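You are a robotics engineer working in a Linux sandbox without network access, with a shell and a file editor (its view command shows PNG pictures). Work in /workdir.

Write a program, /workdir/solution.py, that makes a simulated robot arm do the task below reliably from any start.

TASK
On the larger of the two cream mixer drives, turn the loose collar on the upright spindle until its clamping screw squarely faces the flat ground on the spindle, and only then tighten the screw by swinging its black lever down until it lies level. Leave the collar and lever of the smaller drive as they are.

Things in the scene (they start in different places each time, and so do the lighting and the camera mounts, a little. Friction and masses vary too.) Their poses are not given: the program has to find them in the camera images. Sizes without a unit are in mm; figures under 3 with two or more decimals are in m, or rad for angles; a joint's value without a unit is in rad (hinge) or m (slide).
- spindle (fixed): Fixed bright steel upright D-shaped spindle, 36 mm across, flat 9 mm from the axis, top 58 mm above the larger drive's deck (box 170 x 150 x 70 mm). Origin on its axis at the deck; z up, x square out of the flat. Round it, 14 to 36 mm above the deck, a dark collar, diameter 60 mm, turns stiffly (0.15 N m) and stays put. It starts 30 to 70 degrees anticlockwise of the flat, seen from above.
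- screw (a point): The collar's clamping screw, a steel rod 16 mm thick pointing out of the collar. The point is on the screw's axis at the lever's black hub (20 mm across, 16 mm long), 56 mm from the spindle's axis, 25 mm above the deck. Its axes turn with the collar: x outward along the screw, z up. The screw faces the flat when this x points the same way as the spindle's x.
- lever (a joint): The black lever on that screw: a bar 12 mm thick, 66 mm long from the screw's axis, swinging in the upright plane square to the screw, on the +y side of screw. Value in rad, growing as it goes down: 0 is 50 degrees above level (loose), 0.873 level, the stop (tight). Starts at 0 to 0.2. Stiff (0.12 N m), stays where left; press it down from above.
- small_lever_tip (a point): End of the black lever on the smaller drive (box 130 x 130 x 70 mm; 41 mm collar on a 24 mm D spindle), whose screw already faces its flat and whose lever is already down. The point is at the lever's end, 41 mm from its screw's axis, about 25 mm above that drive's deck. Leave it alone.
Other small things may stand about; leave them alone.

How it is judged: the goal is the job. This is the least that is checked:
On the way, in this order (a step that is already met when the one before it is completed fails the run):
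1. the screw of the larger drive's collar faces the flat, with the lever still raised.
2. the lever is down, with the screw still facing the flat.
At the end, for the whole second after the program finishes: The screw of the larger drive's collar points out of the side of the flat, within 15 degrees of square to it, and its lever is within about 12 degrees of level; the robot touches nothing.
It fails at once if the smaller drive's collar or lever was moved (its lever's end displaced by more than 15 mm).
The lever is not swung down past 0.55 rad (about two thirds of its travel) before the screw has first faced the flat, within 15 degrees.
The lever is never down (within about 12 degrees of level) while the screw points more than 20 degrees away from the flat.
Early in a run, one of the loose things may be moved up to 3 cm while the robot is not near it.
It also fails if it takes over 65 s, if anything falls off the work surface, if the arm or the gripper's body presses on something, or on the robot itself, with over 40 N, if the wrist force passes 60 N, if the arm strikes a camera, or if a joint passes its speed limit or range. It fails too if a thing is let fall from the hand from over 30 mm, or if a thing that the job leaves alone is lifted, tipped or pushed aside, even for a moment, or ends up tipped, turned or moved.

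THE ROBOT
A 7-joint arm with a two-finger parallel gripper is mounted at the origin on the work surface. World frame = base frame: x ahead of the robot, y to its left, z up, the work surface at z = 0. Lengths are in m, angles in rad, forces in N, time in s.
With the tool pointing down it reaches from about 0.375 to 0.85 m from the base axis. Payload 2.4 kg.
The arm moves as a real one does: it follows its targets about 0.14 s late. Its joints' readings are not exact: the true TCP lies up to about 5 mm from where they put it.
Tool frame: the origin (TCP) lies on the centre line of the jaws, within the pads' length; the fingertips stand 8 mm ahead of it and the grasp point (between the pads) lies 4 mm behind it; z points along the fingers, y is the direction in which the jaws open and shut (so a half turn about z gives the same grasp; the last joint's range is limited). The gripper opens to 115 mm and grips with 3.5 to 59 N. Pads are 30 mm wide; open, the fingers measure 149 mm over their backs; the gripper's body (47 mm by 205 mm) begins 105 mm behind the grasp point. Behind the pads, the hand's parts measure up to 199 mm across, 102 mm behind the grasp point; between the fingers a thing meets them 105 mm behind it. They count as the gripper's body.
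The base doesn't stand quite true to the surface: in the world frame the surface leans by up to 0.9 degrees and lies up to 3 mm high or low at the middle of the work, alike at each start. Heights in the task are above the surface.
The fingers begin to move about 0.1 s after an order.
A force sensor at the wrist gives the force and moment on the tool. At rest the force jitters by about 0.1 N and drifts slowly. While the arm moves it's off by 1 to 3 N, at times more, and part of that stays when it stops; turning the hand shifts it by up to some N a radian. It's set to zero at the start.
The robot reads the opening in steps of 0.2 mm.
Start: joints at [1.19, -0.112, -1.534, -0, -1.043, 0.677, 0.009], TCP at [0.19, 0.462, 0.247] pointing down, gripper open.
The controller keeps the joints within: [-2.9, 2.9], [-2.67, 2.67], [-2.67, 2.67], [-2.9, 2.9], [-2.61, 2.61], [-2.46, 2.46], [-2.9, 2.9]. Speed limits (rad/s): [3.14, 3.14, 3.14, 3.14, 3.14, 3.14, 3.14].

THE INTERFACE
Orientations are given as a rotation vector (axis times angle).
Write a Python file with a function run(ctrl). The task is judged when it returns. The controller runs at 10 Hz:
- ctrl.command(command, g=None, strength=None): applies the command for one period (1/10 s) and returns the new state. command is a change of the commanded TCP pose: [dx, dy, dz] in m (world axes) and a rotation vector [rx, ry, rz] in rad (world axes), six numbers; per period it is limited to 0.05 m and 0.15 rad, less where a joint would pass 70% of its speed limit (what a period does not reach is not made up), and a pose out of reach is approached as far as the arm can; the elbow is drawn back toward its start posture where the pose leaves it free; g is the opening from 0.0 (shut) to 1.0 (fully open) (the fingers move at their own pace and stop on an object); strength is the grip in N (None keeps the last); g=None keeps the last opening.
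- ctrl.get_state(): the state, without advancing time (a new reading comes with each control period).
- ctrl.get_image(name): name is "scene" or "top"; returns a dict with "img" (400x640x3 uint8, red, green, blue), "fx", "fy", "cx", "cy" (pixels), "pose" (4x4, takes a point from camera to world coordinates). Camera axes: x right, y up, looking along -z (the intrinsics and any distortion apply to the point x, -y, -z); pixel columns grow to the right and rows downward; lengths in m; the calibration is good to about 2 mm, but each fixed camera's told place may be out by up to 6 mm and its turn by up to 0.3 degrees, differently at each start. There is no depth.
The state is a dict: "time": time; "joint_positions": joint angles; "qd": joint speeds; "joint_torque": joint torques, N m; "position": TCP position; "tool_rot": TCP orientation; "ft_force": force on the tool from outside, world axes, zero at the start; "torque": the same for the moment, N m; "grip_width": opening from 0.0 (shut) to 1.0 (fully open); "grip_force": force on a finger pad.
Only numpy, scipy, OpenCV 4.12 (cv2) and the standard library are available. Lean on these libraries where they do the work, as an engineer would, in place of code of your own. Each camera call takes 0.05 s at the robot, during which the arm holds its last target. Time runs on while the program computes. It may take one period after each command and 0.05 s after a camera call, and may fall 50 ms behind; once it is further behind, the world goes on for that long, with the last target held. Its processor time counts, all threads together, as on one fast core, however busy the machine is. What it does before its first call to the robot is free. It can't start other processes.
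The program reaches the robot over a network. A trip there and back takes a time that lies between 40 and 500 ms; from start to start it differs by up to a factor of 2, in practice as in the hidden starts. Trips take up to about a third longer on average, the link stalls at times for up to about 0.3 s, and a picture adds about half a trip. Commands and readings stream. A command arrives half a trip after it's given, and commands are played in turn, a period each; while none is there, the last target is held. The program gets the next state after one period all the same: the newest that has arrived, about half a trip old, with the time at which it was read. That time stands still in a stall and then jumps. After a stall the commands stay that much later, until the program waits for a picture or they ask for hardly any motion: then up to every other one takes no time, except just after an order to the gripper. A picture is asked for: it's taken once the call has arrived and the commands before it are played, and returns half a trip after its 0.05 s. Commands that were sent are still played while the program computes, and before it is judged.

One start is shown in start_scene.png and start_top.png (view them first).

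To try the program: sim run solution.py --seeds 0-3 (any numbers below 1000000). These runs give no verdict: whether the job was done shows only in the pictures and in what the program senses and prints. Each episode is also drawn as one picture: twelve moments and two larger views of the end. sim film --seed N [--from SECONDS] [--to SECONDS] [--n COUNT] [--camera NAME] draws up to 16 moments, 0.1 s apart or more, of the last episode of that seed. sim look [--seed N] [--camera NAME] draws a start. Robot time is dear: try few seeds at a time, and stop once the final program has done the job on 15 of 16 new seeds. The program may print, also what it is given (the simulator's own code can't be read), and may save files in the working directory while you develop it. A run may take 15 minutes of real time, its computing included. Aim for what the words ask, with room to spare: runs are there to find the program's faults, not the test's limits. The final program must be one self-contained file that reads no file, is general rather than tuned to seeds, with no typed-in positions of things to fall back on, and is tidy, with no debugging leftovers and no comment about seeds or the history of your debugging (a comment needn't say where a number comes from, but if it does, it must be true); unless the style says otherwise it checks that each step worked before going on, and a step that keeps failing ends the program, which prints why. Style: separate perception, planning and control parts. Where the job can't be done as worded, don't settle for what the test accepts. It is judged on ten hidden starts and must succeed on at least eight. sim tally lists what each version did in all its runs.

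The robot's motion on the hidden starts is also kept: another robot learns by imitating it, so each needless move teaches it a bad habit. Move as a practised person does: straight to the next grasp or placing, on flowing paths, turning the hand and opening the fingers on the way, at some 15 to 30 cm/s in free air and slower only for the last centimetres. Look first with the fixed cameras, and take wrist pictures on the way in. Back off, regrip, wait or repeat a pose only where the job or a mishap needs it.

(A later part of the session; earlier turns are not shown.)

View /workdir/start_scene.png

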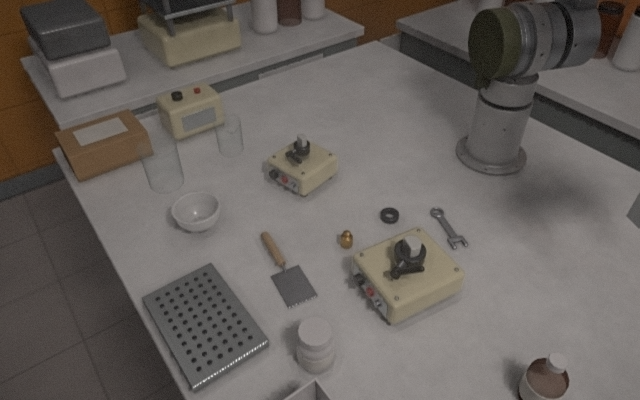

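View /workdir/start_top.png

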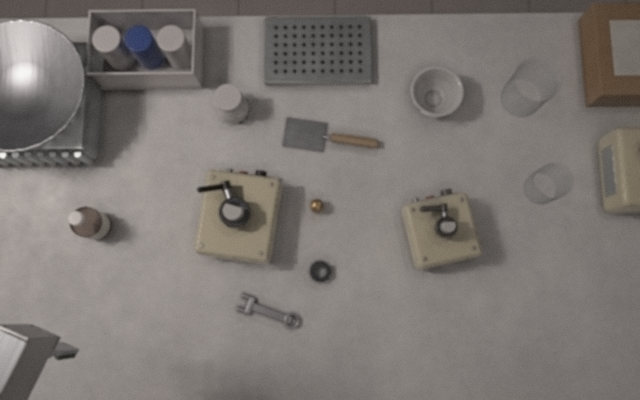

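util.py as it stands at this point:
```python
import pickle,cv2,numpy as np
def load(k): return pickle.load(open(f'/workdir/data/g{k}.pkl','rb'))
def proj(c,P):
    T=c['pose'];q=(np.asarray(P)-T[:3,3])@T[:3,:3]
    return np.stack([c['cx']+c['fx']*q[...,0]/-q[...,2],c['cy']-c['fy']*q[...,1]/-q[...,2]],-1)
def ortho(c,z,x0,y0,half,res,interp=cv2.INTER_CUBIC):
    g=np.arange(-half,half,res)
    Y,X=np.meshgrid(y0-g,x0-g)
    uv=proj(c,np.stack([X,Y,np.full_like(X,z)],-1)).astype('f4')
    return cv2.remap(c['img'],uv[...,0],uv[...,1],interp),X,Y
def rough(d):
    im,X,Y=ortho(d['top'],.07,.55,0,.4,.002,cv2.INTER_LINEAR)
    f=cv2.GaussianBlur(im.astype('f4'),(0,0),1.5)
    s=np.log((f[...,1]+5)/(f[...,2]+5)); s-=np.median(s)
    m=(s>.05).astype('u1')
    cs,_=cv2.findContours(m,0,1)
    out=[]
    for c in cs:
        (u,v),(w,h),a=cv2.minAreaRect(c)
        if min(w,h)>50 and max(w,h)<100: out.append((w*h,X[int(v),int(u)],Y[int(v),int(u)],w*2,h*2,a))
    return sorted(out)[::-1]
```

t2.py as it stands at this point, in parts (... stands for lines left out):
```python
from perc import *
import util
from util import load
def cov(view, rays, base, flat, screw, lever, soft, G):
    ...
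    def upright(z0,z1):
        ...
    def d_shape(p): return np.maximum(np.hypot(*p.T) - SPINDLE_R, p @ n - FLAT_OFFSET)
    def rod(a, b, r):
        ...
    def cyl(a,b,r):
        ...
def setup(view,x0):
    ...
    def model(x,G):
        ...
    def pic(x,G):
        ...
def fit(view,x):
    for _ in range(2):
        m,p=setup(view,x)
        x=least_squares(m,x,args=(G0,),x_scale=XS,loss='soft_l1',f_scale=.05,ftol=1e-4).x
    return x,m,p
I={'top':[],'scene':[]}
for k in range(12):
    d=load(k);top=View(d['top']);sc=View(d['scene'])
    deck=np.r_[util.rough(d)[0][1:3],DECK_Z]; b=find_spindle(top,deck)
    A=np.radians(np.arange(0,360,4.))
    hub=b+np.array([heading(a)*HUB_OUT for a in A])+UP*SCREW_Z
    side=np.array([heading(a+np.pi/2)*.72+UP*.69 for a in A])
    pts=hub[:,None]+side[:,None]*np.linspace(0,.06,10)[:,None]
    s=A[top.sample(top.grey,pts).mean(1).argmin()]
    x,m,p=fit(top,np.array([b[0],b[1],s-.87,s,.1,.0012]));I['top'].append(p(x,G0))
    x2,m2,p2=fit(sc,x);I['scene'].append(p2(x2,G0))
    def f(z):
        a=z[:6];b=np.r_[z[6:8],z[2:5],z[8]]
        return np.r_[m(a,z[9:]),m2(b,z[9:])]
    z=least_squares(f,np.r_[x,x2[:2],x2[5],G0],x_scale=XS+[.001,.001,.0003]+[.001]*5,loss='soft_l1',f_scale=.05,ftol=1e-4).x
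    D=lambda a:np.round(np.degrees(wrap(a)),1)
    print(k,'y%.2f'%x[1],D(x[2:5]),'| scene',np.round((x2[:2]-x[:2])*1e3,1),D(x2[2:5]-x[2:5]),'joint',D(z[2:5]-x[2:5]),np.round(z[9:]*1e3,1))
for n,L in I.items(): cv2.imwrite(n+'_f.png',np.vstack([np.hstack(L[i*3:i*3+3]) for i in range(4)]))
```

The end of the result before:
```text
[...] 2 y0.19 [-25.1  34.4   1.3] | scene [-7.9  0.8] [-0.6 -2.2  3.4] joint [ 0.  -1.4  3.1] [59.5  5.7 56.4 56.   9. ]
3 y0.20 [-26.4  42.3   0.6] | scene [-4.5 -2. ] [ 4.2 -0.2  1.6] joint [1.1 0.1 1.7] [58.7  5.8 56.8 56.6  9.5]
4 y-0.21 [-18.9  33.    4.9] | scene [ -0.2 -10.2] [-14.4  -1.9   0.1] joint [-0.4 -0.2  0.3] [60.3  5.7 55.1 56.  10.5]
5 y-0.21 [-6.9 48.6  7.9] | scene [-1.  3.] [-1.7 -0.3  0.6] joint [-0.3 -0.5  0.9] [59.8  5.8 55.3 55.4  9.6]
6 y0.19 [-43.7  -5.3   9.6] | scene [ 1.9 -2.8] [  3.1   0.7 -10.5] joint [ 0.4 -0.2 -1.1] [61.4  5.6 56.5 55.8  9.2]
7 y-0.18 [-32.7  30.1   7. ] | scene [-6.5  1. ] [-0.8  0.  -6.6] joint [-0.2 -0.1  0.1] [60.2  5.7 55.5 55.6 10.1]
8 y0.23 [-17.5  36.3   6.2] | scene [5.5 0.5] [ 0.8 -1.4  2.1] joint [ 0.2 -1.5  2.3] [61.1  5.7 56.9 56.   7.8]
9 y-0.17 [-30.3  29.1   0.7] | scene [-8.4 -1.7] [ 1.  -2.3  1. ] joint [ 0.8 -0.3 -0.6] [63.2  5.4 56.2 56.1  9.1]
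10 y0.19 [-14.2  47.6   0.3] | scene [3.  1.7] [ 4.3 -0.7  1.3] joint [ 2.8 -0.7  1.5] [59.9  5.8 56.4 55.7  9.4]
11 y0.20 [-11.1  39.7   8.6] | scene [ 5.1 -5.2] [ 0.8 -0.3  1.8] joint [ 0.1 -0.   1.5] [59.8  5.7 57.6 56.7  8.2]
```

```bash
cd /workdir; cat > exp1.py <<'E'
import numpy as np,pickle
from scipy.spatial.transform import Rotation as R
def run(ctrl):
    s=ctrl.get_state();L=[];pics=[]
    P=s['position'].copy(); Q=R.from_rotvec(s['tool_rot'])
    def rot(y): return R.from_euler('z',y+np.pi)*R.from_euler('x',np.pi)
    def step(p,q,tag,**k):
        nonlocal P,Q,s
        s=ctrl.command(np.r_[p-P,(q*Q.inv()).as_rotvec()],**k);P=p.copy();Q=q
        L.append((tag,P.copy(),Q.as_rotvec(),s))
    def go(p,q,n,tag,**k):
        p0,q0=P.copy(),Q;w=(q*q0.inv()).as_rotvec()
        for i in range(1,n+1):
            u=i/n;u=u*u*(3-2*u);step(p0+(p-p0)*u,R.from_rotvec(w*u)*q0,tag,**k)
    def hold(n,tag,**k):
        for i in range(n): step(P,Q,tag,**k)
    def pic(): pics.append({n:ctrl.get_image(n) for n in('scene','top')})
    c=np.array(CENTRE);a=np.radians(55.);f=np.radians(2.7)
    h=lambda a:np.array([np.cos(a),np.sin(a),0]);up=np.array([0,0,1.])
    hold(4,'start')
    go(c+up*.11,rot(a),22,'over',g=.8);hold(6,'over_h')
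    e=c+up*.11-s['position']
    go(c+up*.023+e,rot(a),10,'down');hold(6,'down_h')
    hold(14,'close',g=0.,strength=20)
    p=P.copy()
    for d,t in((h(a+np.pi/2),'y'),(h(a),'x')):
        hold(0,'');step(p+d*.002,Q,t+'+');hold(7,t+'+');step(p,Q,t+'0');hold(7,t+'0')
    go(p,rot(f),20,'turn');hold(6,'turn_h');pic()
    hold(8,'open',g=.7)
    go(p+up*.08,rot(f),8,'up',);hold(3,'uph');pic()
    t=p+up*.08+h(f)*.056+h(f+np.pi/2)*.04
    go(t,rot(f),8,'ov',g=0.);hold(6,'ovh');pic()
    for i in range(60):
        step(P-up*(.003 if i<12 else .001),Q,'press')
        if s['ft_force'][2]>12: break
    hold(5,'ph');pic()
    go(P+up*.08,Q,8,'out');hold(4,'end');pic()
    pickle.dump((L,pics),open('/workdir/exp1.pkl','wb'))
E
cat >> t2.py <<'E'
    if k==0: print(x,x2)
E
python3 - <<'E'
import re
s=open('/workdir/t2.py').read().replace("range(12)","range(1)").split("for n,L in I.items()")[0]
exec(s); c=(x[:2]*.6+x2[:2]*.4); print(c)
open('/workdir/exp1.py','a').write(f"CENTRE=[{c[0]},{c[1]},.07]\n")
E
sim run exp1.py --seeds 0
python3 - <<'E'
import pickle,numpy as np
from scipy.spatial.transform import Rotation as R
np.set_printoptions(suppress=True,linewidth=200,precision=1,floatmode='fixed')
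L,p=pickle.load(open('/workdir/exp1.pkl','rb'))
for t,P,Q,s in L: print(t,'%.2f'%s['time'],P*1e3,(s['position']-P)*1e3,np.degrees((R.from_rotvec(s['tool_rot'])*R.from_rotvec(Q).inv()).as_rotvec()),'F',s['ft_force'],'Tz %.2f w %.1f gf %.1f'%(s['torque'][2],s['grip_width']*115,s['grip_force']))
E
```

```text
0 y0.19 [ 2.7 55.7 -0.7] | scene [-5.1 -4.2] [-0.5 -2.3  4.4] joint [-0.4 -0.8  3.5] [58.8  5.6 56.7 56.8  8.2]
[0.51663576 0.1857898 ]
seed 0: ran (25.88 s)
  peaks (forces smoothed over 0.04 s; joint_speed as a share of its limit): {'wrist_N': 22.96, 'joint_speed': 0.22}
seed 0 drawn, picture: /workdir/pics/film_13_0.png
1 run
start 0.01 [187.3 457.4 238.0] [-0.1 -0.2 -0.2] [-0.0  0.0  0.0] F [ 0.0 -0.2  0.3] Tz 0.01 w 114.9 gf 0.0
start 0.12 [187.3 457.4 238.0] [-0.1 -0.1 -0.1] [-0.0  0.0  0.0] F [-0.1  0.0  0.1] Tz -0.01 w 114.9 gf 0.0
start 0.22 [187.3 457.4 238.0] [-0.2 -0.4 -0.5] [-0.1  0.0  0.0] F [-0.6  0.3 -0.8] Tz 0.01 w 114.9 gf 0.0
start 0.27 [187.3 457.4 238.0] [-0.3 -0.5 -0.8] [-0.1  0.1  0.0] F [-0.3 -0.5 -1.3] Tz -0.01 w 114.9 gf 0.0
over 0.41 [189.3 455.8 237.7] [-2.2  1.3 -0.1] [-0.1  0.0  0.1] F [-0.7 -0.4 -0.4] Tz 0.00 w 114.9 gf 0.0
over 0.53 [195.0 451.1 236.7] [-7.7  6.3  1.3] [-0.0  0.0  0.3] F [-0.2  0.1 -0.5] Tz 0.00 w 114.9 gf 0.0
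over 0.61 [204.0 443.6 235.1] [-16.9  13.4   2.4] [-0.1  0.1  0.7] F [-0.4 -0.1 -0.7] Tz -0.01 w 114.9 gf 0.0
over 0.72 [216.0 433.7 233.0] [-27.7  23.1   5.3] [-0.0  0.1  1.2] F [-1.5 -0.1 -0.9] Tz -0.01 w 106.5 gf 0.0
over 0.82 [230.6 421.7 230.4] [-36.8  33.9  10.8] [ 0.3 -0.1  1.6] F [-2.3  0.1  0.1] Tz -0.01 w 95.9 gf 0.0
over 0.91 [247.4 407.8 227.4] [-44.6  44.8  16.3] [ 0.8 -0.3  1.9] F [-0.6  0.2 -0.5] Tz 0.01 w 92.6 gf 0.0
over 1.02 [266.1 392.4 224.1] [-51.3  49.7  17.7] [ 0.8 -0.3  2.1] F [ 0.6  0.4 -0.5] Tz 0.01 w 92.1 gf 0.0
over 1.11 [286.3 375.8 220.6] [-58.6  55.8  19.1] [ 0.8 -0.3  2.4] F [-0.2  0.8 -0.3] Tz -0.00 w 91.9 gf 0.0
over 1.22 [307.6 358.2 216.8] [-62.4  59.2  20.1] [ 0.8 -0.3  2.5] F [ 0.9  0.7 -1.3] Tz 0.01 w 91.9 gf 0.0
over 1.30 [329.6 340.1 213.0] [-69.5  65.1  21.4] [ 0.7 -0.3  2.8] F [-1.9 -0.2 -0.7] Tz 0.00 w 91.9 gf 0.0
over 1.42 [352.0 321.6 209.0] [-68.9  64.8  21.4] [ 0.7 -0.4  2.8] F [-0.8 -0.0 -1.8] Tz 0.01 w 91.9 gf 0.0
over 1.52 [374.4 303.1 205.1] [-68.9  64.2  21.4] [ 0.7 -0.4  2.7] F [-0.8  1.1  0.2] Tz 0.01 w 91.9 gf 0.0
over 1.62 [396.4 285.0 201.2] [-70.1  63.1  21.6] [ 0.6 -0.3  2.7] F [0.3 1.1 0.7] Tz 0.02 w 91.9 gf 0.0
over 1.72 [417.7 267.4 197.4] [-70.6  64.0  24.0] [ 0.7 -0.5  2.8] F [0.9 1.9 0.2] Tz -0.01 w 91.9 gf 0.0
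over 1.82 [437.8 250.8 193.9] [-68.6  61.7  23.1] [ 0.6 -0.5  2.7] F [-0.1  0.4 -1.1] Tz -0.00 w 91.9 gf 0.0
over 1.92 [456.5 235.4 190.6] [-67.1  57.1  19.8] [ 0.4 -0.3  2.5] F [ 1.6 -0.6  0.0] Tz 0.00 w 91.9 gf 0.0
over 2.02 [473.3 221.5 187.6] [-62.6  53.0  18.6] [ 0.3 -0.3  2.3] F [ 0.9 -0.8 -0.0] Tz 0.01 w 91.9 gf 0.0
over 2.12 [487.9 209.5 185.1] [-54.8  46.6  17.3] [ 0.3 -0.4  2.0] F [-0.4 -0.0  0.3] Tz 0.00 w 91.9 gf 0.0
over 2.23 [499.9 199.6 182.9] [-47.4  41.3  16.0] [ 0.4 -0.5  1.7] F [-0.0 -0.9  0.3] Tz 0.00 w 91.9 gf 0.0
over 2.33 [509.0 192.1 181.4] [-38.6  34.9  14.4] [ 0.5 -0.6  1.4] F [1.4 1.1 0.6] Tz 0.00 w 91.9 gf 0.0
over 2.42 [514.7 187.4 180.3] [-29.5  26.9  12.5] [ 0.5 -0.6  1.0] F [ 1.1 -0.4 -1.3] Tz 0.02 w 91.9 gf 0.0
over 2.51 [516.6 185.8 180.0] [-21.1  19.9  10.9] [ 0.5 -0.6  0.7] F [-0.0 -1.7 -1.4] Tz 0.02 w 91.9 gf 0.0
over_h 2.62 [516.6 185.8 180.0] [-9.4 12.2  9.5] [ 0.6 -0.6  0.3] F [ 1.2 -0.9 -0.5] Tz 0.00 w 91.9 gf 0.0
over_h 2.72 [516.6 185.8 180.0] [-2.4  7.5  8.6] [ 0.7 -0.6  0.1] F [ 1.8  0.4 -1.1] Tz -0.01 w 91.9 gf 0.0
over_h 2.82 [516.6 185.8 180.0] [0.9 5.5 8.1] [ 0.7 -0.6  0.0] F [ 1.3 -0.5 -0.4] Tz 0.00 w 91.9 gf 0.0
over_h 2.92 [516.6 185.8 180.0] [2.0 5.3 8.4] [ 0.8 -0.6  0.0] F [ 1.2 -0.4 -0.3] Tz 0.02 w 91.9 gf 0.0
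over_h 3.02 [516.6 185.8 180.0] [2.3 5.5 8.7] [ 0.8 -0.7  0.0] F [ 0.9 -0.4  0.0] Tz 0.00 w 91.9 gf 0.0
over_h 3.12 [516.6 185.8 180.0] [2.4 5.5 8.7] [ 0.8 -0.7  0.1] F [ 1.0 -0.4 -0.3] Tz -0.01 w 91.9 gf 0.0
down 3.22 [516.6 185.6 177.3] [ 2.5  5.6 11.3] [ 0.8 -0.7  0.0] F [ 0.9 -0.5 -0.2] Tz -0.01 w 91.9 gf 0.0
down 3.32 [516.4 185.2 170.0] [ 2.8  5.8 18.5] [ 0.8 -0.6  0.0] F [ 1.0 -0.6 -0.3] Tz 0.01 w 91.9 gf 0.0
down 3.42 [516.1 184.6 159.3] [ 3.1  6.3 29.1] [ 0.8 -0.6  0.0] F [ 0.7 -0.4 -0.1] Tz 0.01 w 91.9 gf 0.0
down 3.52 [515.8 183.9 146.3] [ 4.0  7.1 41.9] [ 0.8 -0.7  0.0] F [ 0.7 -0.1 -0.1] Tz 0.01 w 91.9 gf 0.0
down 3.62 [515.4 183.0 132.2] [ 6.1  8.2 51.8] [ 0.9 -1.0  0.0] F [ 1.0 -0.4  0.0] Tz 0.01 w 91.9 gf 0.0
down 3.73 [515.1 182.2 118.0] [ 4.5  7.8 53.2] [ 0.8 -0.7  0.0] F [-0.4 -0.6  0.2] Tz 0.01 w 91.9 gf 0.0
down 3.83 [514.8 181.5 105.0] [ 3.9  7.6 52.7] [ 0.8 -0.6 -0.0] F [ 2.2 -0.7  0.3] Tz 0.02 w 91.9 gf 0.0
down 3.90 [514.5 180.9  94.3] [ 3.9  7.6 52.9] [ 0.8 -0.6 -0.0] F [ 1.2 -0.9 -1.3] Tz -0.00 w 91.9 gf 0.0
down 4.02 [514.3 180.5  87.0] [ 3.5  6.9 43.6] [ 0.8 -0.6 -0.0] F [0.4 0.6 0.4] Tz 0.02 w 91.9 gf 0.0
down 4.12 [514.3 180.3  84.3] [ 3.0  6.4 32.9] [ 0.8 -0.6 -0.0] F [ 1.4 -1.3 -0.2] Tz 0.01 w 91.9 gf 0.0
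down_h 4.22 [514.3 180.3  84.3] [ 2.5  5.7 20.8] [ 0.8 -0.6 -0.0] F [ 1.1 -1.4 -0.1] Tz 0.02 w 91.9 gf 0.0
down_h 4.33 [514.3 180.3  84.3] [ 2.2  5.2 13.0] [ 0.8 -0.5 -0.0] F [ 0.4 -0.3 -0.6] Tz 0.01 w 91.9 gf 0.0
down_h 4.41 [514.3 180.3  84.3] [2.2 5.0 9.8] [ 0.8 -0.6 -0.0] F [ 0.4  0.1 -0.5] Tz 0.01 w 91.9 gf 0.0
down_h 4.51 [514.3 180.3  84.3] [2.7 5.2 9.0] [ 0.8 -0.6 -0.0] F [ 1.0 -0.4 -0.4] Tz 0.00 w 91.9 gf 0.0
down_h 4.61 [514.3 180.3  84.3] [3.3 5.4 9.2] [ 0.8 -0.7 -0.0] F [ 0.9 -0.3 -0.0] Tz -0.01 w 91.9 gf 0.0
down_h 4.72 [514.3 180.3  84.3] [3.2 5.4 9.1] [ 0.8 -0.7 -0.0] F [ 1.1 -0.3 -0.1] Tz 0.02 w 91.9 gf 0.0
close 4.83 [514.3 180.3  84.3] [2.8 5.2 8.7] [ 0.8 -0.7 -0.0] F [ 0.8 -0.3 -0.4] Tz 0.01 w 91.9 gf 0.0
close 4.91 [514.3 180.3  84.3] [2.8 5.2 8.7] [ 0.8 -0.7  0.0] F [ 1.0 -0.4 -0.2] Tz -0.00 w 91.9 gf 0.0
close 5.03 [514.3 180.3  84.3] [2.8 5.2 8.7] [ 0.8 -0.7 -0.0] F [ 0.8 -0.4 -0.3] Tz -0.01 w 91.8 gf 0.0
close 5.12 [514.3 180.3  84.3] [2.8 5.2 8.7] [ 0.8 -0.7 -0.0] F [ 0.7 -0.4 -0.2] Tz -0.00 w 84.4 gf 0.0
close 5.22 [514.3 180.3  84.3] [2.6 5.1 8.4] [ 0.8 -0.6 -0.0] F [ 0.9 -0.7 -0.2] Tz 0.00 w 71.5 gf 0.0
close 5.32 [514.3 180.3  84.3] [2.7 5.2 8.4] [ 0.8 -0.6  0.0] F [ 2.1 -0.2 -0.8] Tz 0.00 w 60.2 gf 3.2
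close 5.42 [514.3 180.3  84.3] [2.5 5.4 8.4] [ 0.8 -0.6 -0.0] F [-0.8  1.2  1.0] Tz 0.00 w 59.7 gf 20.0
close 5.50 [514.3 180.3  84.3] [2.4 5.4 8.4] [ 0.8 -0.6 -0.0] F [-0.7  0.6  0.5] Tz -0.01 w 59.7 gf 20.0
close 5.62 [514.3 180.3  84.3] [2.5 5.4 8.5] [ 0.8 -0.6 -0.0] F [-0.7  1.0  0.8] Tz -0.01 w 59.7 gf 20.0
close 5.71 [514.3 180.3  84.3] [2.4 5.4 8.4] [ 0.8 -0.6 -0.0] F [-0.4  0.6  0.6] Tz -0.05 w 59.7 gf 20.0
close 5.82 [514.3 180.3  84.3] [2.4 5.4 8.4] [ 0.8 -0.6 -0.0] F [-0.6  0.7  0.8] Tz -0.04 w 59.7 gf 20.0
close 5.92 [514.3 180.3  84.3] [2.4 5.4 8.4] [ 0.8 -0.6 -0.0] F [-0.7  0.6  0.9] Tz -0.04 w 59.7 gf 20.0
close 6.03 [514.3 180.3  84.3] [2.4 5.4 8.4] [ 0.8 -0.6  0.0] F [-0.8  0.6  1.0] Tz -0.04 w 59.7 gf 20.0
close 6.12 [514.3 180.3  84.3] [2.4 5.4 8.4] [ 0.8 -0.6 -0.0] F [-0.9  0.6  1.0] Tz -0.04 w 59.7 gf 20.0
y+ 6.22 [512.6 181.5  84.3] [4.1 4.2 8.4] [ 0.8 -0.6 -0.0] F [-1.2  1.1  1.1] Tz -0.04 w 59.7 gf 20.0
y+ 6.33 [512.6 181.5  84.3] [4.1 4.2 8.4] [ 0.8 -0.6 -0.0] F [-1.3  1.1  1.2] Tz -0.03 w 59.7 gf 20.0
y+ 6.42 [512.6 181.5  84.3] [4.1 4.3 8.4] [ 0.8 -0.6 -0.0] F [-1.5  1.2  3.3] Tz -0.03 w 59.7 gf 20.0
y+ 6.51 [512.6 181.5  84.3] [4.0 4.2 8.4] [ 0.9 -0.6 -0.0] F [-1.9  1.0  8.0] Tz -0.00 w 59.7 gf 20.0
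y+ 6.62 [512.6 181.5  84.3] [4.1 4.2 8.4] [ 0.9 -0.7 -0.0] F [-2.0  1.1  9.9] Tz 0.07 w 59.7 gf 20.0
y+ 6.71 [512.6 181.5  84.3] [4.1 4.2 8.4] [ 0.9 -0.7 -0.0] F [-2.0  1.1 10.0] Tz 0.07 w 59.7 gf 20.0
y+ 6.82 [512.6 181.5  84.3] [4.1 4.2 8.4] [ 0.9 -0.7 -0.0] F [-1.8  1.1 10.1] Tz 0.08 w 59.7 gf 20.0
y+ 6.92 [512.6 181.5  84.3] [4.1 4.3 8.4] [ 0.9 -0.7 -0.0] F [-1.9  1.2 10.1] Tz 0.08 w 59.7 gf 20.0
y0 7.03 [514.3 180.3  84.3] [2.4 5.4 8.4] [ 0.9 -0.7 -0.0] F [-1.8  1.1 10.1] Tz 0.07 w 59.7 gf 20.0
y0 7.11 [514.3 180.3  84.3] [2.5 5.4 8.4] [ 0.9 -0.7 -0.0] F [-2.0  1.1 10.1] Tz 0.08 w 59.7 gf 20.0
y0 7.22 [514.3 180.3  84.3] [2.5 5.4 8.4] [ 0.9 -0.7 -0.0] F [-1.9  1.1 10.2] Tz 0.07 w 59.7 gf 20.0
y0 7.31 [514.3 180.3  84.3] [2.4 5.4 8.4] [ 0.9 -0.6 -0.0] F [-1.8  1.1 10.1] Tz 0.08 w 59.7 gf 20.0
y0 7.42 [514.3 180.3  84.3] [2.5 5.4 8.4] [ 0.9 -0.7 -0.0] F [-2.0  1.1 10.1] Tz 0.00 w 59.7 gf 20.0
y0 7.52 [514.3 180.3  84.3] [2.5 5.3 8.4] [ 0.9 -0.7 -0.0] F [-1.9  1.0 10.1] Tz 0.00 w 59.7 gf 20.0
y0 7.62 [514.3 180.3  84.3] [2.4 5.4 8.3] [ 0.9 -0.6 -0.0] F [-1.9  1.1 10.2] Tz -0.00 w 59.7 gf 20.0
y0 7.72 [514.3 180.3  84.3] [2.5 5.4 8.4] [ 0.9 -0.7 -0.0] F [-2.0  1.0 10.2] Tz -0.01 w 59.7 gf 20.0
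x+ 7.82 [515.4 181.9  84.3] [1.3 3.7 8.4] [ 0.9 -0.6 -0.0] F [-1.9  1.2 10.2] Tz 0.00 w 59.7 gf 20.0
x+ 7.91 [515.4 181.9  84.3] [1.3 3.8 8.4] [ 0.9 -0.7 -0.0] F [-1.9  1.0 10.1] Tz -0.01 w 59.7 gf 20.0
x+ 8.01 [515.4 181.9  84.3] [1.3 3.7 8.3] [ 0.9 -0.6 -0.0] F [-1.9  1.1 10.2] Tz 0.00 w 59.7 gf 20.0
x+ 8.12 [515.4 181.9  84.3] [1.3 3.8 8.4] [ 0.8 -0.6 -0.0] F [-3.1  0.9 14.5] Tz 0.01 w 59.7 gf 20.0
x+ 8.22 [515.4 181.9  84.3] [1.3 3.7 8.3] [ 0.8 -0.6 -0.0] F [-3.8  0.5 15.3] Tz -0.00 w 59.7 gf 20.0
x+ 8.32 [515.4 181.9  84.3] [1.3 3.7 8.4] [ 0.8 -0.6 -0.0] F [-4.0  0.6 15.2] Tz 0.02 w 59.7 gf 20.0
x+ 8.43 [515.4 181.9  84.3] [1.3 3.7 8.3] [ 0.8 -0.6 -0.0] F [-4.0  0.5 15.0] Tz 0.03 w 59.7 gf 20.0
x+ 8.53 [515.4 181.9  84.3] [1.3 3.7 8.4] [ 0.8 -0.6 -0.0] F [-4.1  0.5 15.1] Tz 0.04 w 59.7 gf 20.0
x0 8.60 [514.3 180.3  84.3] [2.4 5.4 8.3] [ 0.8 -0.6 -0.0] F [-4.0  0.5 15.1] Tz 0.03 w 59.7 gf 20.0
x0 8.72 [514.3 180.3  84.3] [2.4 5.4 8.4] [ 0.8 -0.6 -0.0] F [-4.0  0.5 15.1] Tz 0.02 w 59.7 gf 20.0
x0 8.82 [514.3 180.3  84.3] [2.5 5.4 8.4] [ 0.8 -0.6 -0.0] F [-4.1  0.5 15.0] Tz 0.03 w 59.7 gf 20.0
x0 8.92 [514.3 180.3  84.3] [2.4 5.3 8.3] [ 0.8 -0.6 -0.0] F [-4.1  0.5 15.1] Tz 0.02 w 59.7 gf 20.0
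x0 9.01 [514.3 180.3  84.3] [2.5 5.4 8.4] [ 0.8 -0.6 -0.0] F [-4.0  0.5 15.1] Tz 0.00 w 59.7 gf 20.0
x0 9.12 [514.3 180.3  84.3] [2.5 5.4 8.3] [ 0.8 -0.6 -0.0] F [-4.0  0.6 15.2] Tz -0.00 w 59.7 gf 20.0
x0 9.20 [514.3 180.3  84.3] [2.5 5.4 8.4] [ 0.8 -0.6 -0.0] F [-4.0  0.5 15.1] Tz 0.02 w 59.7 gf 20.0
x0 9.32 [514.3 180.3  84.3] [2.4 5.4 8.4] [ 0.8 -0.6 -0.0] F [-4.0  0.5 15.0] Tz -0.00 w 59.7 gf 20.0
turn 9.43 [514.3 180.3  84.3] [2.5 5.4 8.4] [ 0.8 -0.6  0.4] F [-4.0  0.5 15.1] Tz 0.00 w 59.7 gf 20.0
turn 9.53 [514.3 180.3  84.3] [2.5 5.4 8.3] [ 0.8 -0.6  1.5] F [-4.0  0.5 15.1] Tz 0.01 w 59.7 gf 20.0
turn 9.62 [514.3 180.3  84.3] [2.5 5.4 8.4] [ 0.8 -0.6  3.2] F [-4.0  0.5 15.1] Tz 0.01 w 59.7 gf 20.0
turn 9.72 [514.3 180.3  84.3] [2.5 5.4 8.4] [ 0.8 -0.6  5.2] F [-4.3  0.3 14.9] Tz 0.19 w 59.7 gf 20.0
turn 9.82 [514.3 180.3  84.3] [2.4 5.4 8.3] [ 0.8 -0.6  6.9] F [-3.8  0.6 15.1] Tz 0.19 w 59.7 gf 20.0
turn 9.93 [514.3 180.3  84.3] [2.3 5.4 8.4] [ 0.8 -0.6  8.5] F [-4.5  1.2 14.9] Tz 0.20 w 59.7 gf 20.0
turn 10.01 [514.3 180.3  84.3] [2.2 5.6 8.3] [ 0.8 -0.6 10.2] F [-5.3  1.9 14.8] Tz 0.22 w 59.7 gf 20.0
turn 10.11 [514.3 180.3  84.3] [2.0 5.7 8.3] [ 0.8 -0.6 11.3] F [-4.8  1.5 15.5] Tz 0.21 w 59.7 gf 20.0
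turn 10.22 [514.3 180.3  84.3] [1.9 5.8 8.3] [ 0.8 -0.6 11.9] F [-6.1  2.7 16.9] Tz 0.24 w 59.7 gf 20.0
turn 10.31 [514.3 180.3  84.3] [1.8 6.0 8.3] [ 0.8 -0.6 12.7] F [-5.8  2.9 15.6] Tz 0.24 w 59.7 gf 20.0
turn 10.43 [514.3 180.3  84.3] [1.5 6.2 8.2] [ 0.8 -0.6 12.4] F [-5.5  5.1 16.4] Tz 0.25 w 59.7 gf 20.0
turn 10.53 [514.3 180.3  84.3] [1.4 6.4 8.3] [ 0.8 -0.6 12.5] F [-5.4  5.2 16.3] Tz 0.24 w 59.7 gf 20.0
turn 10.61 [514.3 180.3  84.3] [1.3 6.6 8.2] [ 0.7 -0.6 12.9] F [-5.2  4.8 15.7] Tz 0.26 w 59.7 gf 20.0
turn 10.72 [514.3 180.3  84.3] [1.2 6.9 8.2] [ 0.7 -0.6 12.2] F [-5.0  5.4 17.1] Tz 0.25 w 59.7 gf 20.0
turn 10.82 [514.3 180.3  84.3] [1.0 7.2 8.3] [ 0.7 -0.6 11.2] F [-5.3  4.9 15.6] Tz 0.26 w 59.7 gf 20.0
turn 10.91 [514.3 180.3  84.3] [1.0 7.4 8.3] [ 0.6 -0.6 10.8] F [-4.1  5.5 15.7] Tz 0.27 w 59.7 gf 20.0
turn 11.02 [514.3 180.3  84.3] [0.9 7.6 8.3] [ 0.6 -0.6  9.3] F [-4.5  5.8 16.1] Tz 0.26 w 59.7 gf 20.0
turn 11.12 [514.3 180.3  84.3] [0.9 7.8 8.3] [ 0.6 -0.6  7.8] F [-5.3  5.5 15.3] Tz 0.27 w 59.7 gf 20.0
turn 11.22 [514.3 180.3  84.3] [0.8 8.0 8.3] [ 0.5 -0.6  5.8] F [-4.7  6.6 15.5] Tz 0.26 w 59.7 gf 19.9
turn 11.31 [514.3 180.3  84.3] [0.9 8.2 8.3] [ 0.5 -0.7  4.2] F [-4.9  5.7 15.5] Tz 0.25 w 59.7 gf 19.9
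turn_h 11.43 [514.3 180.3  84.3] [0.8 8.4 8.3] [ 0.5 -0.6  2.1] F [-4.5  5.5 14.2] Tz 0.26 w 59.7 gf 19.9
turn_h 11.53 [514.3 180.3  84.3] [0.8 8.5 8.3] [ 0.5 -0.6  0.9] F [-4.6  6.1 14.7] Tz 0.26 w 59.7 gf 19.9
turn_h 11.62 [514.3 180.3  84.3] [0.8 8.5 8.3] [ 0.5 -0.6  0.3] F [-4.6  6.2 15.4] Tz 0.25 w 59.7 gf 19.9
turn_h 11.72 [514.3 180.3  84.3] [0.8 8.5 8.3] [ 0.5 -0.7  0.1] F [-4.4  6.2 15.2] Tz 0.26 w 59.7 gf 19.9
turn_h 11.82 [514.3 180.3  84.3] [0.8 8.5 8.3] [ 0.5 -0.7 -0.0] F [-4.4  6.3 15.2] Tz 0.26 w 59.7 gf 19.9
turn_h 11.93 [514.3 180.3  84.3] [0.8 8.5 8.3] [ 0.5 -0.7 -0.0] F [-4.5  6.3 15.1] Tz 0.26 w 59.7 gf 19.9
open 12.67 [514.3 180.3  84.3] [0.8 8.5 8.3] [ 0.5 -0.6 -0.0] F [-4.5  6.3 15.0] Tz 0.26 w 59.7 gf 19.9
open 12.76 [514.3 180.3  84.3] [0.8 8.5 8.3] [ 0.5 -0.6 -0.0] F [-4.4  6.3 15.1] Tz 0.25 w 59.7 gf 19.9
open 12.85 [514.3 180.3  84.3] [1.0 8.3 8.2] [ 0.5 -0.7 -0.0] F [-3.4  5.7  5.1] Tz 0.21 w 60.2 gf 3.2
open 12.95 [514.3 180.3  84.3] [2.5 4.0 6.4] [ 0.1 -0.8 -0.2] F [ 3.4 -4.7 -0.0] Tz 0.04 w 69.1 gf 0.0
open 13.06 [514.3 180.3  84.3] [3.1 3.3 6.7] [ 0.0 -0.9 -0.2] F [ 3.6 -3.1  0.1] Tz 0.04 w 78.9 gf 0.0
open 13.14 [514.3 180.3  84.3] [3.0 3.1 6.4] [-0.0 -0.9 -0.2] F [ 4.1 -3.9 -0.3] Tz 0.05 w 80.3 gf 0.0
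open 13.24 [514.3 180.3  84.3] [2.9 3.7 6.7] [-0.0 -0.9 -0.1] F [ 3.8 -3.3 -0.3] Tz 0.05 w 80.4 gf 0.0
open 13.36 [514.3 180.3  84.3] [2.8 4.4 7.1] [-0.0 -1.0 -0.1] F [ 4.0 -3.6 -0.4] Tz 0.04 w 80.4 gf 0.0
up 13.46 [514.3 180.3  87.7] [2.8 4.8 4.2] [-0.0 -1.0 -0.0] F [ 3.4 -3.3  0.1] Tz 0.04 w 80.4 gf 0.0
up 13.57 [514.3 180.3  96.8] [ 2.9  5.1 -4.5] [ 0.0 -1.1 -0.0] F [ 3.3 -3.3 -0.3] Tz 0.04 w 80.4 gf 0.0
up 13.67 [514.3 180.3 109.6] [  2.9   5.2 -17.0] [ 0.0 -1.1  0.0] F [ 3.5 -3.6 -0.5] Tz 0.03 w 80.4 gf 0.0
up 13.74 [514.3 180.3 124.3] [  2.4   5.1 -30.5] [-0.0 -1.0  0.0] F [ 3.4 -3.4 -0.7] Tz 0.03 w 80.4 gf 0.0
up 13.86 [514.3 180.3 139.0] [  0.8   4.4 -36.9] [-0.1 -0.8 -0.0] F [ 2.3 -3.6 -1.2] Tz 0.04 w 80.4 gf 0.0
up 13.95 [514.3 180.3 151.8] [  2.5   5.1 -37.0] [-0.0 -1.0 -0.0] F [ 2.2 -3.9  0.2] Tz 0.05 w 80.4 gf 0.0
up 14.07 [514.3 180.3 160.9] [  3.3   5.4 -28.4] [ 0.0 -1.1 -0.0] F [ 4.0 -2.3  0.9] Tz 0.04 w 80.4 gf 0.0
up 14.16 [514.3 180.3 164.3] [  3.4   5.4 -18.4] [ 0.0 -1.1 -0.0] F [ 3.4 -2.2  0.1] Tz 0.07 w 80.4 gf 0.0
uph 14.26 [514.3 180.3 164.3] [ 3.5  5.4 -5.7] [ 0.0 -1.2 -0.0] F [ 3.8 -4.1 -0.7] Tz 0.04 w 80.4 gf 0.0
uph 14.36 [514.3 180.3 164.3] [3.6 5.4 3.5] [ 0.0 -1.2 -0.0] F [ 3.5 -3.8  0.3] Tz 0.04 w 80.4 gf 0.0
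uph 14.46 [514.3 180.3 164.3] [3.3 5.3 7.5] [ 0.0 -1.1 -0.0] F [ 3.6 -3.7  0.1] Tz 0.04 w 80.4 gf 0.0
ov 15.18 [516.6 182.1 164.3] [0.3 3.2 8.3] [-0.0 -1.0 -0.0] F [ 3.5 -3.5 -0.3] Tz 0.03 w 80.4 gf 0.0
ov 15.28 [522.7 187.0 164.3] [-5.8 -1.6  8.3] [-0.0 -1.0 -0.0] F [ 3.7 -3.6 -0.3] Tz 0.05 w 80.4 gf 0.0
ov 15.38 [531.4 193.8 164.3] [-14.3  -8.2   9.1] [-0.0 -1.0  0.0] F [ 3.5 -4.3 -0.8] Tz 0.05 w 78.6 gf 0.0
ov 15.47 [541.3 201.6 164.3] [-22.1 -14.2  11.8] [ 0.0 -1.1  0.1] F [ 2.6 -4.0  0.4] Tz 0.04 w 70.0 gf 0.0
ov 15.57 [551.2 209.4 164.3] [-25.4 -17.0  11.4] [ 0.0 -1.2  0.0] F [ 2.9 -4.8  0.2] Tz 0.03 w 56.9 gf 0.0
ov 15.67 [559.9 216.2 164.3] [-27.0 -18.1   9.7] [-0.0 -1.0  0.0] F [ 4.7 -3.9 -0.8] Tz 0.03 w 45.6 gf 0.0
ov 15.77 [566.0 221.1 164.3] [-23.6 -15.4   8.6] [-0.0 -1.0  0.0] F [ 4.2 -3.7 -0.2] Tz 0.05 w 33.3 gf 0.0
ov 15.88 [568.3 222.9 164.3] [-14.9  -8.3   8.0] [-0.0 -1.0  0.0] F [ 4.7 -3.2 -0.6] Tz 0.04 w 18.9 gf 0.0
ovh 15.97 [568.3 222.9 164.3] [-7.8 -2.7  7.6] [-0.0 -0.9  0.0] F [ 3.9 -2.6 -0.8] Tz 0.04 w 8.6 gf 0.0
ovh 16.07 [568.3 222.9 164.3] [-1.2  2.2  7.4] [-0.0 -1.0  0.0] F [ 4.5 -3.5 -0.0] Tz 0.04 w 1.0 gf 0.0
ovh 16.18 [568.3 222.9 164.3] [1.5 4.4 7.6] [-0.0 -1.0  0.0] F [ 3.7 -3.4 -0.2] Tz 0.04 w 0.5 gf 0.0
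ovh 16.27 [568.3 222.9 164.3] [2.2 4.8 8.3] [-0.0 -1.0  0.0] F [ 3.6 -3.8 -0.3] Tz 0.06 w 0.5 gf 0.0
ovh 16.38 [568.3 222.9 164.3] [2.5 4.9 8.7] [-0.0 -1.0 -0.0] F [ 3.4 -3.8 -0.2] Tz 0.04 w 0.5 gf 0.0
ovh 16.40 [568.3 222.9 164.3] [2.5 4.9 8.7] [-0.0 -1.0 -0.0] F [ 3.3 -3.7 -0.1] Tz 0.04 w 0.5 gf 0.0
press 17.20 [568.3 222.9 161.3] [ 2.7  5.0 11.6] [-0.0 -1.0 -0.0] F [ 3.6 -3.7 -0.2] Tz 0.05 w 0.5 gf 0.0
press 17.28 [568.3 222.9 158.3] [ 2.6  5.0 14.5] [-0.0 -1.0 -0.0] F [ 3.6 -3.5 -0.2] Tz 0.04 w 0.5 gf 0.0
press 17.40 [568.3 222.9 155.3] [ 2.9  5.0 17.5] [-0.0 -1.0 -0.0] F [ 3.3 -3.7 -0.2] Tz 0.05 w 0.5 gf 0.0
press 17.49 [568.3 222.9 152.3] [ 3.4  5.2 19.9] [-0.0 -1.1 -0.0] F [ 3.3 -3.7 -0.5] Tz 0.05 w 0.5 gf 0.0
press 17.57 [568.3 222.9 149.3] [ 4.5  5.7 21.2] [ 0.1 -1.2 -0.0] F [ 3.6 -2.8 -0.4] Tz 0.03 w 0.5 gf 0.0
press 17.68 [568.3 222.9 146.3] [ 3.4  5.5 19.4] [ 0.0 -1.1  0.0] F [ 2.6 -3.0 -0.2] Tz 0.03 w 0.5 gf 0.0
press 17.80 [568.3 222.9 143.3] [ 2.8  5.2 17.9] [-0.0 -1.0  0.0] F [ 3.8 -3.7  0.3] Tz 0.04 w 0.5 gf 0.0
press 17.90 [568.3 222.9 140.3] [ 2.7  5.3 17.8] [-0.0 -1.0  0.0] F [ 3.7 -3.0 -0.4] Tz 0.05 w 0.5 gf 0.0
press 17.98 [568.3 222.9 137.3] [ 2.8  5.2 18.4] [-0.0 -1.0  0.0] F [ 2.8 -3.0 -0.0] Tz 0.05 w 0.5 gf 0.0
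press 18.10 [568.3 222.9 134.3] [ 3.0  6.0 18.7] [ 0.0 -1.1  0.0] F [ 2.2 -2.1  4.4] Tz 0.05 w 0.5 gf 2.3
press 18.19 [568.3 222.9 131.3] [ 4.2  6.5 19.9] [ 0.1 -1.3  0.0] F [ 2.7 -2.0  4.7] Tz 0.05 w 0.5 gf 2.8
press 18.28 [568.3 222.9 128.3] [ 5.4  7.4 20.1] [ 0.2 -1.4  0.1] F [5.0 0.1 5.6] Tz 0.07 w 0.5 gf 3.3
press 18.39 [568.3 222.9 127.3] [ 6.9  7.8 18.2] [ 0.3 -1.6  0.0] F [6.1 1.0 6.6] Tz 0.04 w 0.5 gf 3.5
press 18.49 [568.3 222.9 126.3] [ 7.9  8.6 16.7] [ 0.4 -1.8  0.0] F [6.5 1.7 6.2] Tz 0.06 w 0.5 gf 3.7
press 18.60 [568.3 222.9 125.3] [ 8.8  8.8 14.9] [ 0.4 -1.9  0.0] F [6.9 2.4 5.9] Tz 0.06 w 0.5 gf 3.7
press 18.70 [568.3 222.9 124.3] [ 9.3  9.1 14.5] [ 0.5 -2.0  0.0] F [7.9 2.1 5.8] Tz 0.05 w 0.5 gf 3.7
press 18.78 [568.3 222.9 123.3] [ 9.3  9.1 14.7] [ 0.5 -2.0  0.0] F [7.4 1.9 6.1] Tz 0.05 w 0.5 gf 3.7
press 18.89 [568.3 222.9 122.3] [ 9.5  9.2 14.5] [ 0.5 -2.0  0.0] F [8.1 2.3 5.6] Tz 0.08 w 0.5 gf 3.5
press 19.00 [568.3 222.9 121.3] [ 9.8  9.3 14.5] [ 0.5 -2.0  0.0] F [8.0 1.9 5.4] Tz 0.07 w 0.5 gf 3.5
press 19.09 [568.3 222.9 120.3] [ 9.0  8.8 14.3] [ 0.4 -1.9  0.0] F [7.4 1.4 4.6] Tz 0.07 w 0.5 gf 3.1
press 19.19 [568.3 222.9 119.3] [ 9.2  9.1 14.3] [ 0.4 -2.0  0.1] F [7.4 2.3 5.2] Tz 0.08 w 0.5 gf 3.0
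press 19.28 [568.3 222.9 118.3] [ 8.7  8.6 14.2] [ 0.4 -1.9  0.0] F [6.7 1.8 4.3] Tz 0.08 w 0.5 gf 2.8
press 19.39 [568.3 222.9 117.3] [ 8.9  8.9 14.1] [ 0.4 -1.9  0.0] F [7.5 1.9 4.3] Tz 0.08 w 0.5 gf 2.8
press 19.50 [568.3 222.9 116.3] [ 7.9  8.2 13.8] [ 0.3 -1.8  0.0] F [6.0 0.2 4.3] Tz 0.07 w 0.5 gf 2.5
press 19.60 [568.3 222.9 115.3] [ 6.6  7.6 13.1] [ 0.3 -1.6  0.0] F [ 6.4 -0.1  2.6] Tz 0.06 w 0.5 gf 1.7
press 19.70 [568.3 222.9 114.3] [ 5.6  7.2 12.3] [ 0.2 -1.4  0.0] F [6.3 0.0 2.7] Tz 0.07 w 0.5 gf 2.0
press 19.80 [568.3 222.9 113.3] [ 5.2  7.1 12.5] [ 0.2 -1.4  0.0] F [6.1 0.9 3.5] Tz 0.09 w 0.5 gf 2.2
press 19.90 [568.3 222.9 112.3] [ 3.5  6.0 11.9] [ 0.1 -1.2  0.0] F [ 4.2 -1.1  2.6] Tz 0.05 w 0.5 gf 1.5
press 19.98 [568.3 222.9 111.3] [ 2.4  5.4 11.4] [-0.0 -1.0  0.0] F [ 4.9 -2.1  2.2] Tz 0.06 w 0.5 gf 1.3
press 20.10 [568.3 222.9 110.3] [ 2.0  5.2 11.1] [-0.1 -1.0  0.0] F [ 4.9 -1.8  2.2] Tz 0.06 w 0.5 gf 1.2
press 20.18 [568.3 222.9 109.3] [ 2.2  5.3 11.6] [-0.0 -1.0  0.0] F [ 4.7 -1.3  2.7] Tz 0.07 w 0.5 gf 1.3
press 20.30 [568.3 222.9 108.3] [ 1.9  5.1 11.4] [-0.1 -0.9  0.0] F [ 4.5 -1.4  2.4] Tz 0.07 w 0.5 gf 1.2
press 20.38 [568.3 222.9 107.3] [ 1.8  5.1 11.5] [-0.1 -0.9  0.0] F [ 4.8 -1.7  2.1] Tz 0.06 w 0.5 gf 1.2
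press 20.50 [568.3 222.9 106.3] [ 1.5  4.9 11.4] [-0.1 -0.9  0.0] F [ 4.5 -2.0  2.0] Tz 0.06 w 0.5 gf 1.1
press 20.59 [568.3 222.9 105.3] [ 1.4  4.8 11.4] [-0.1 -0.9  0.0] F [ 5.2 -2.0  1.8] Tz 0.05 w 0.5 gf 1.1
press 20.69 [568.3 222.9 104.3] [ 1.4  4.9 11.4] [-0.1 -0.9  0.0] F [ 4.7 -1.7  1.8] Tz 0.05 w 0.5 gf 1.1
press 20.80 [568.3 222.9 103.3] [ 1.5  5.0 11.3] [-0.1 -0.9  0.0] F [ 3.8 -1.7  2.1] Tz 0.05 w 0.5 gf 1.1
press 20.90 [568.3 222.9 102.3] [ 1.6  5.1 11.3] [-0.1 -0.9  0.0] F [ 3.5 -1.4  1.7] Tz 0.07 w 0.5 gf 1.1
press 21.00 [568.3 222.9 101.3] [ 1.7  5.2 11.4] [-0.0 -0.9  0.0] F [ 2.9 -1.6  2.0] Tz 0.08 w 0.5 gf 1.1
press 21.09 [568.3 222.9 100.3] [ 1.8  5.2 11.5] [-0.1 -0.9  0.0] F [ 3.2 -1.6  2.8] Tz 0.06 w 0.5 gf 1.5
press 21.18 [568.3 222.9  99.3] [ 1.9  5.2 12.2] [-0.1 -0.9  0.0] F [ 1.9 -1.6  5.8] Tz 0.03 w 0.5 gf 2.9
press 21.30 [568.3 222.9  98.3] [ 1.9  5.2 12.9] [-0.1 -0.9  0.0] F [ 0.9 -1.9  9.7] Tz 0.04 w 0.5 gf 4.9
press 21.39 [568.3 222.9  97.3] [ 2.0  5.2 13.8] [-0.1 -1.0  0.0] F [ 0.2 -2.3 13.0] Tz 0.02 w 0.5 gf 6.5
ph 21.48 [568.3 222.9  97.3] [ 2.1  5.2 13.6] [-0.0 -1.0 -0.0] F [-0.5 -2.6 15.7] Tz 0.00 w 0.5 gf 7.9
ph 21.60 [568.3 222.9  97.3] [ 2.1  5.2 13.4] [-0.1 -1.0 -0.0] F [-1.2 -3.0 19.6] Tz -0.03 w 0.5 gf 9.9
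ph 21.68 [568.3 222.9  97.3] [ 2.1  5.1 13.2] [-0.1 -1.0 -0.0] F [-1.8 -3.0 21.6] Tz -0.02 w 0.5 gf 11.0
ph 21.77 [568.3 222.9  97.3] [ 2.2  5.2 13.2] [-0.1 -1.0 -0.0] F [-2.1 -3.2 22.2] Tz -0.02 w 0.5 gf 11.2
ph 21.88 [568.3 222.9  97.3] [ 2.2  5.2 13.2] [-0.1 -1.0 -0.0] F [-2.2 -3.3 22.5] Tz -0.04 w 0.5 gf 11.3
out 22.68 [568.3 222.9 100.7] [2.2 5.2 9.8] [-0.1 -1.0 -0.0] F [-2.2 -3.4 22.3] Tz -0.04 w 0.5 gf 11.3
out 22.77 [568.3 222.9 109.8] [2.1 5.2 0.7] [-0.1 -1.0 -0.0] F [-2.2 -3.3 22.3] Tz -0.02 w 0.5 gf 11.3
out 22.88 [568.3 222.9 122.6] [  2.1   5.2 -12.1] [-0.1 -1.0 -0.0] F [-2.3 -3.2 22.4] Tz -0.03 w 0.5 gf 11.3
out 22.98 [568.3 222.9 137.3] [  2.1   5.2 -26.8] [-0.1 -1.0 -0.0] F [-2.1 -3.2 20.6] Tz -0.01 w 0.5 gf 10.6
out 23.07 [568.3 222.9 152.0] [  1.8   5.0 -40.1] [-0.1 -0.9 -0.0] F [ 3.5 -2.2  0.2] Tz 0.04 w 0.5 gf 0.0
out 23.18 [568.3 222.9 164.8] [ -1.3   3.1 -43.5] [-0.3 -0.4 -0.0] F [ 1.0 -3.2 -2.5] Tz 0.04 w 0.5 gf 0.0
out 23.27 [568.3 222.9 173.9] [  2.1   4.5 -33.4] [-0.2 -0.9 -0.0] F [ 3.4 -3.7  0.1] Tz 0.05 w 0.5 gf 0.0
out 23.38 [568.3 222.9 177.3] [  3.6   5.2 -17.7] [-0.0 -1.1 -0.0] F [ 3.6 -3.6  0.7] Tz 0.04 w 0.5 gf 0.0
end 23.48 [568.3 222.9 177.3] [ 3.6  5.0 -5.6] [-0.0 -1.2 -0.0] F [ 3.6 -4.5  0.0] Tz 0.03 w 0.5 gf 0.0
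end 23.58 [568.3 222.9 177.3] [3.6 5.2 4.1] [-0.0 -1.2 -0.0] F [ 4.5 -3.0  0.6] Tz 0.04 w 0.5 gf 0.0
end 23.68 [568.3 222.9 177.3] [3.3 4.9 7.6] [-0.0 -1.1 -0.0] F [ 2.7 -3.6  0.4] Tz 0.05 w 0.5 gf 0.0
end 23.77 [568.3 222.9 177.3] [2.6 4.7 7.6] [-0.1 -1.0 -0.0] F [ 3.6 -3.1  0.1] Tz 0.04 w 0.5 gf 0.0
```

View /workdir/pics/film_13_0.png

```bash
cd /workdir; python3 - <<'E'
from util import *
L,p=pickle.load(open('exp1.pkl','rb'))
rows=[]
for n in('scene','top'):
    r=[]
    for d in p:
        u,v=np.round(proj(d[n],[.53,.186,.11])).astype(int)
        im=d[n]['img'][v-64:v+64,u-64:u+64].astype('f4')
        r.append(cv2.resize(np.clip(im*1.5,0,255).astype('u1'),None,fx=3,fy=3,interpolation=cv2.INTER_CUBIC))
    rows.append(np.hstack(r))
cv2.imwrite('o.png',np.vstack(rows)[...,::-1])
E
```

View /workdir/o.png

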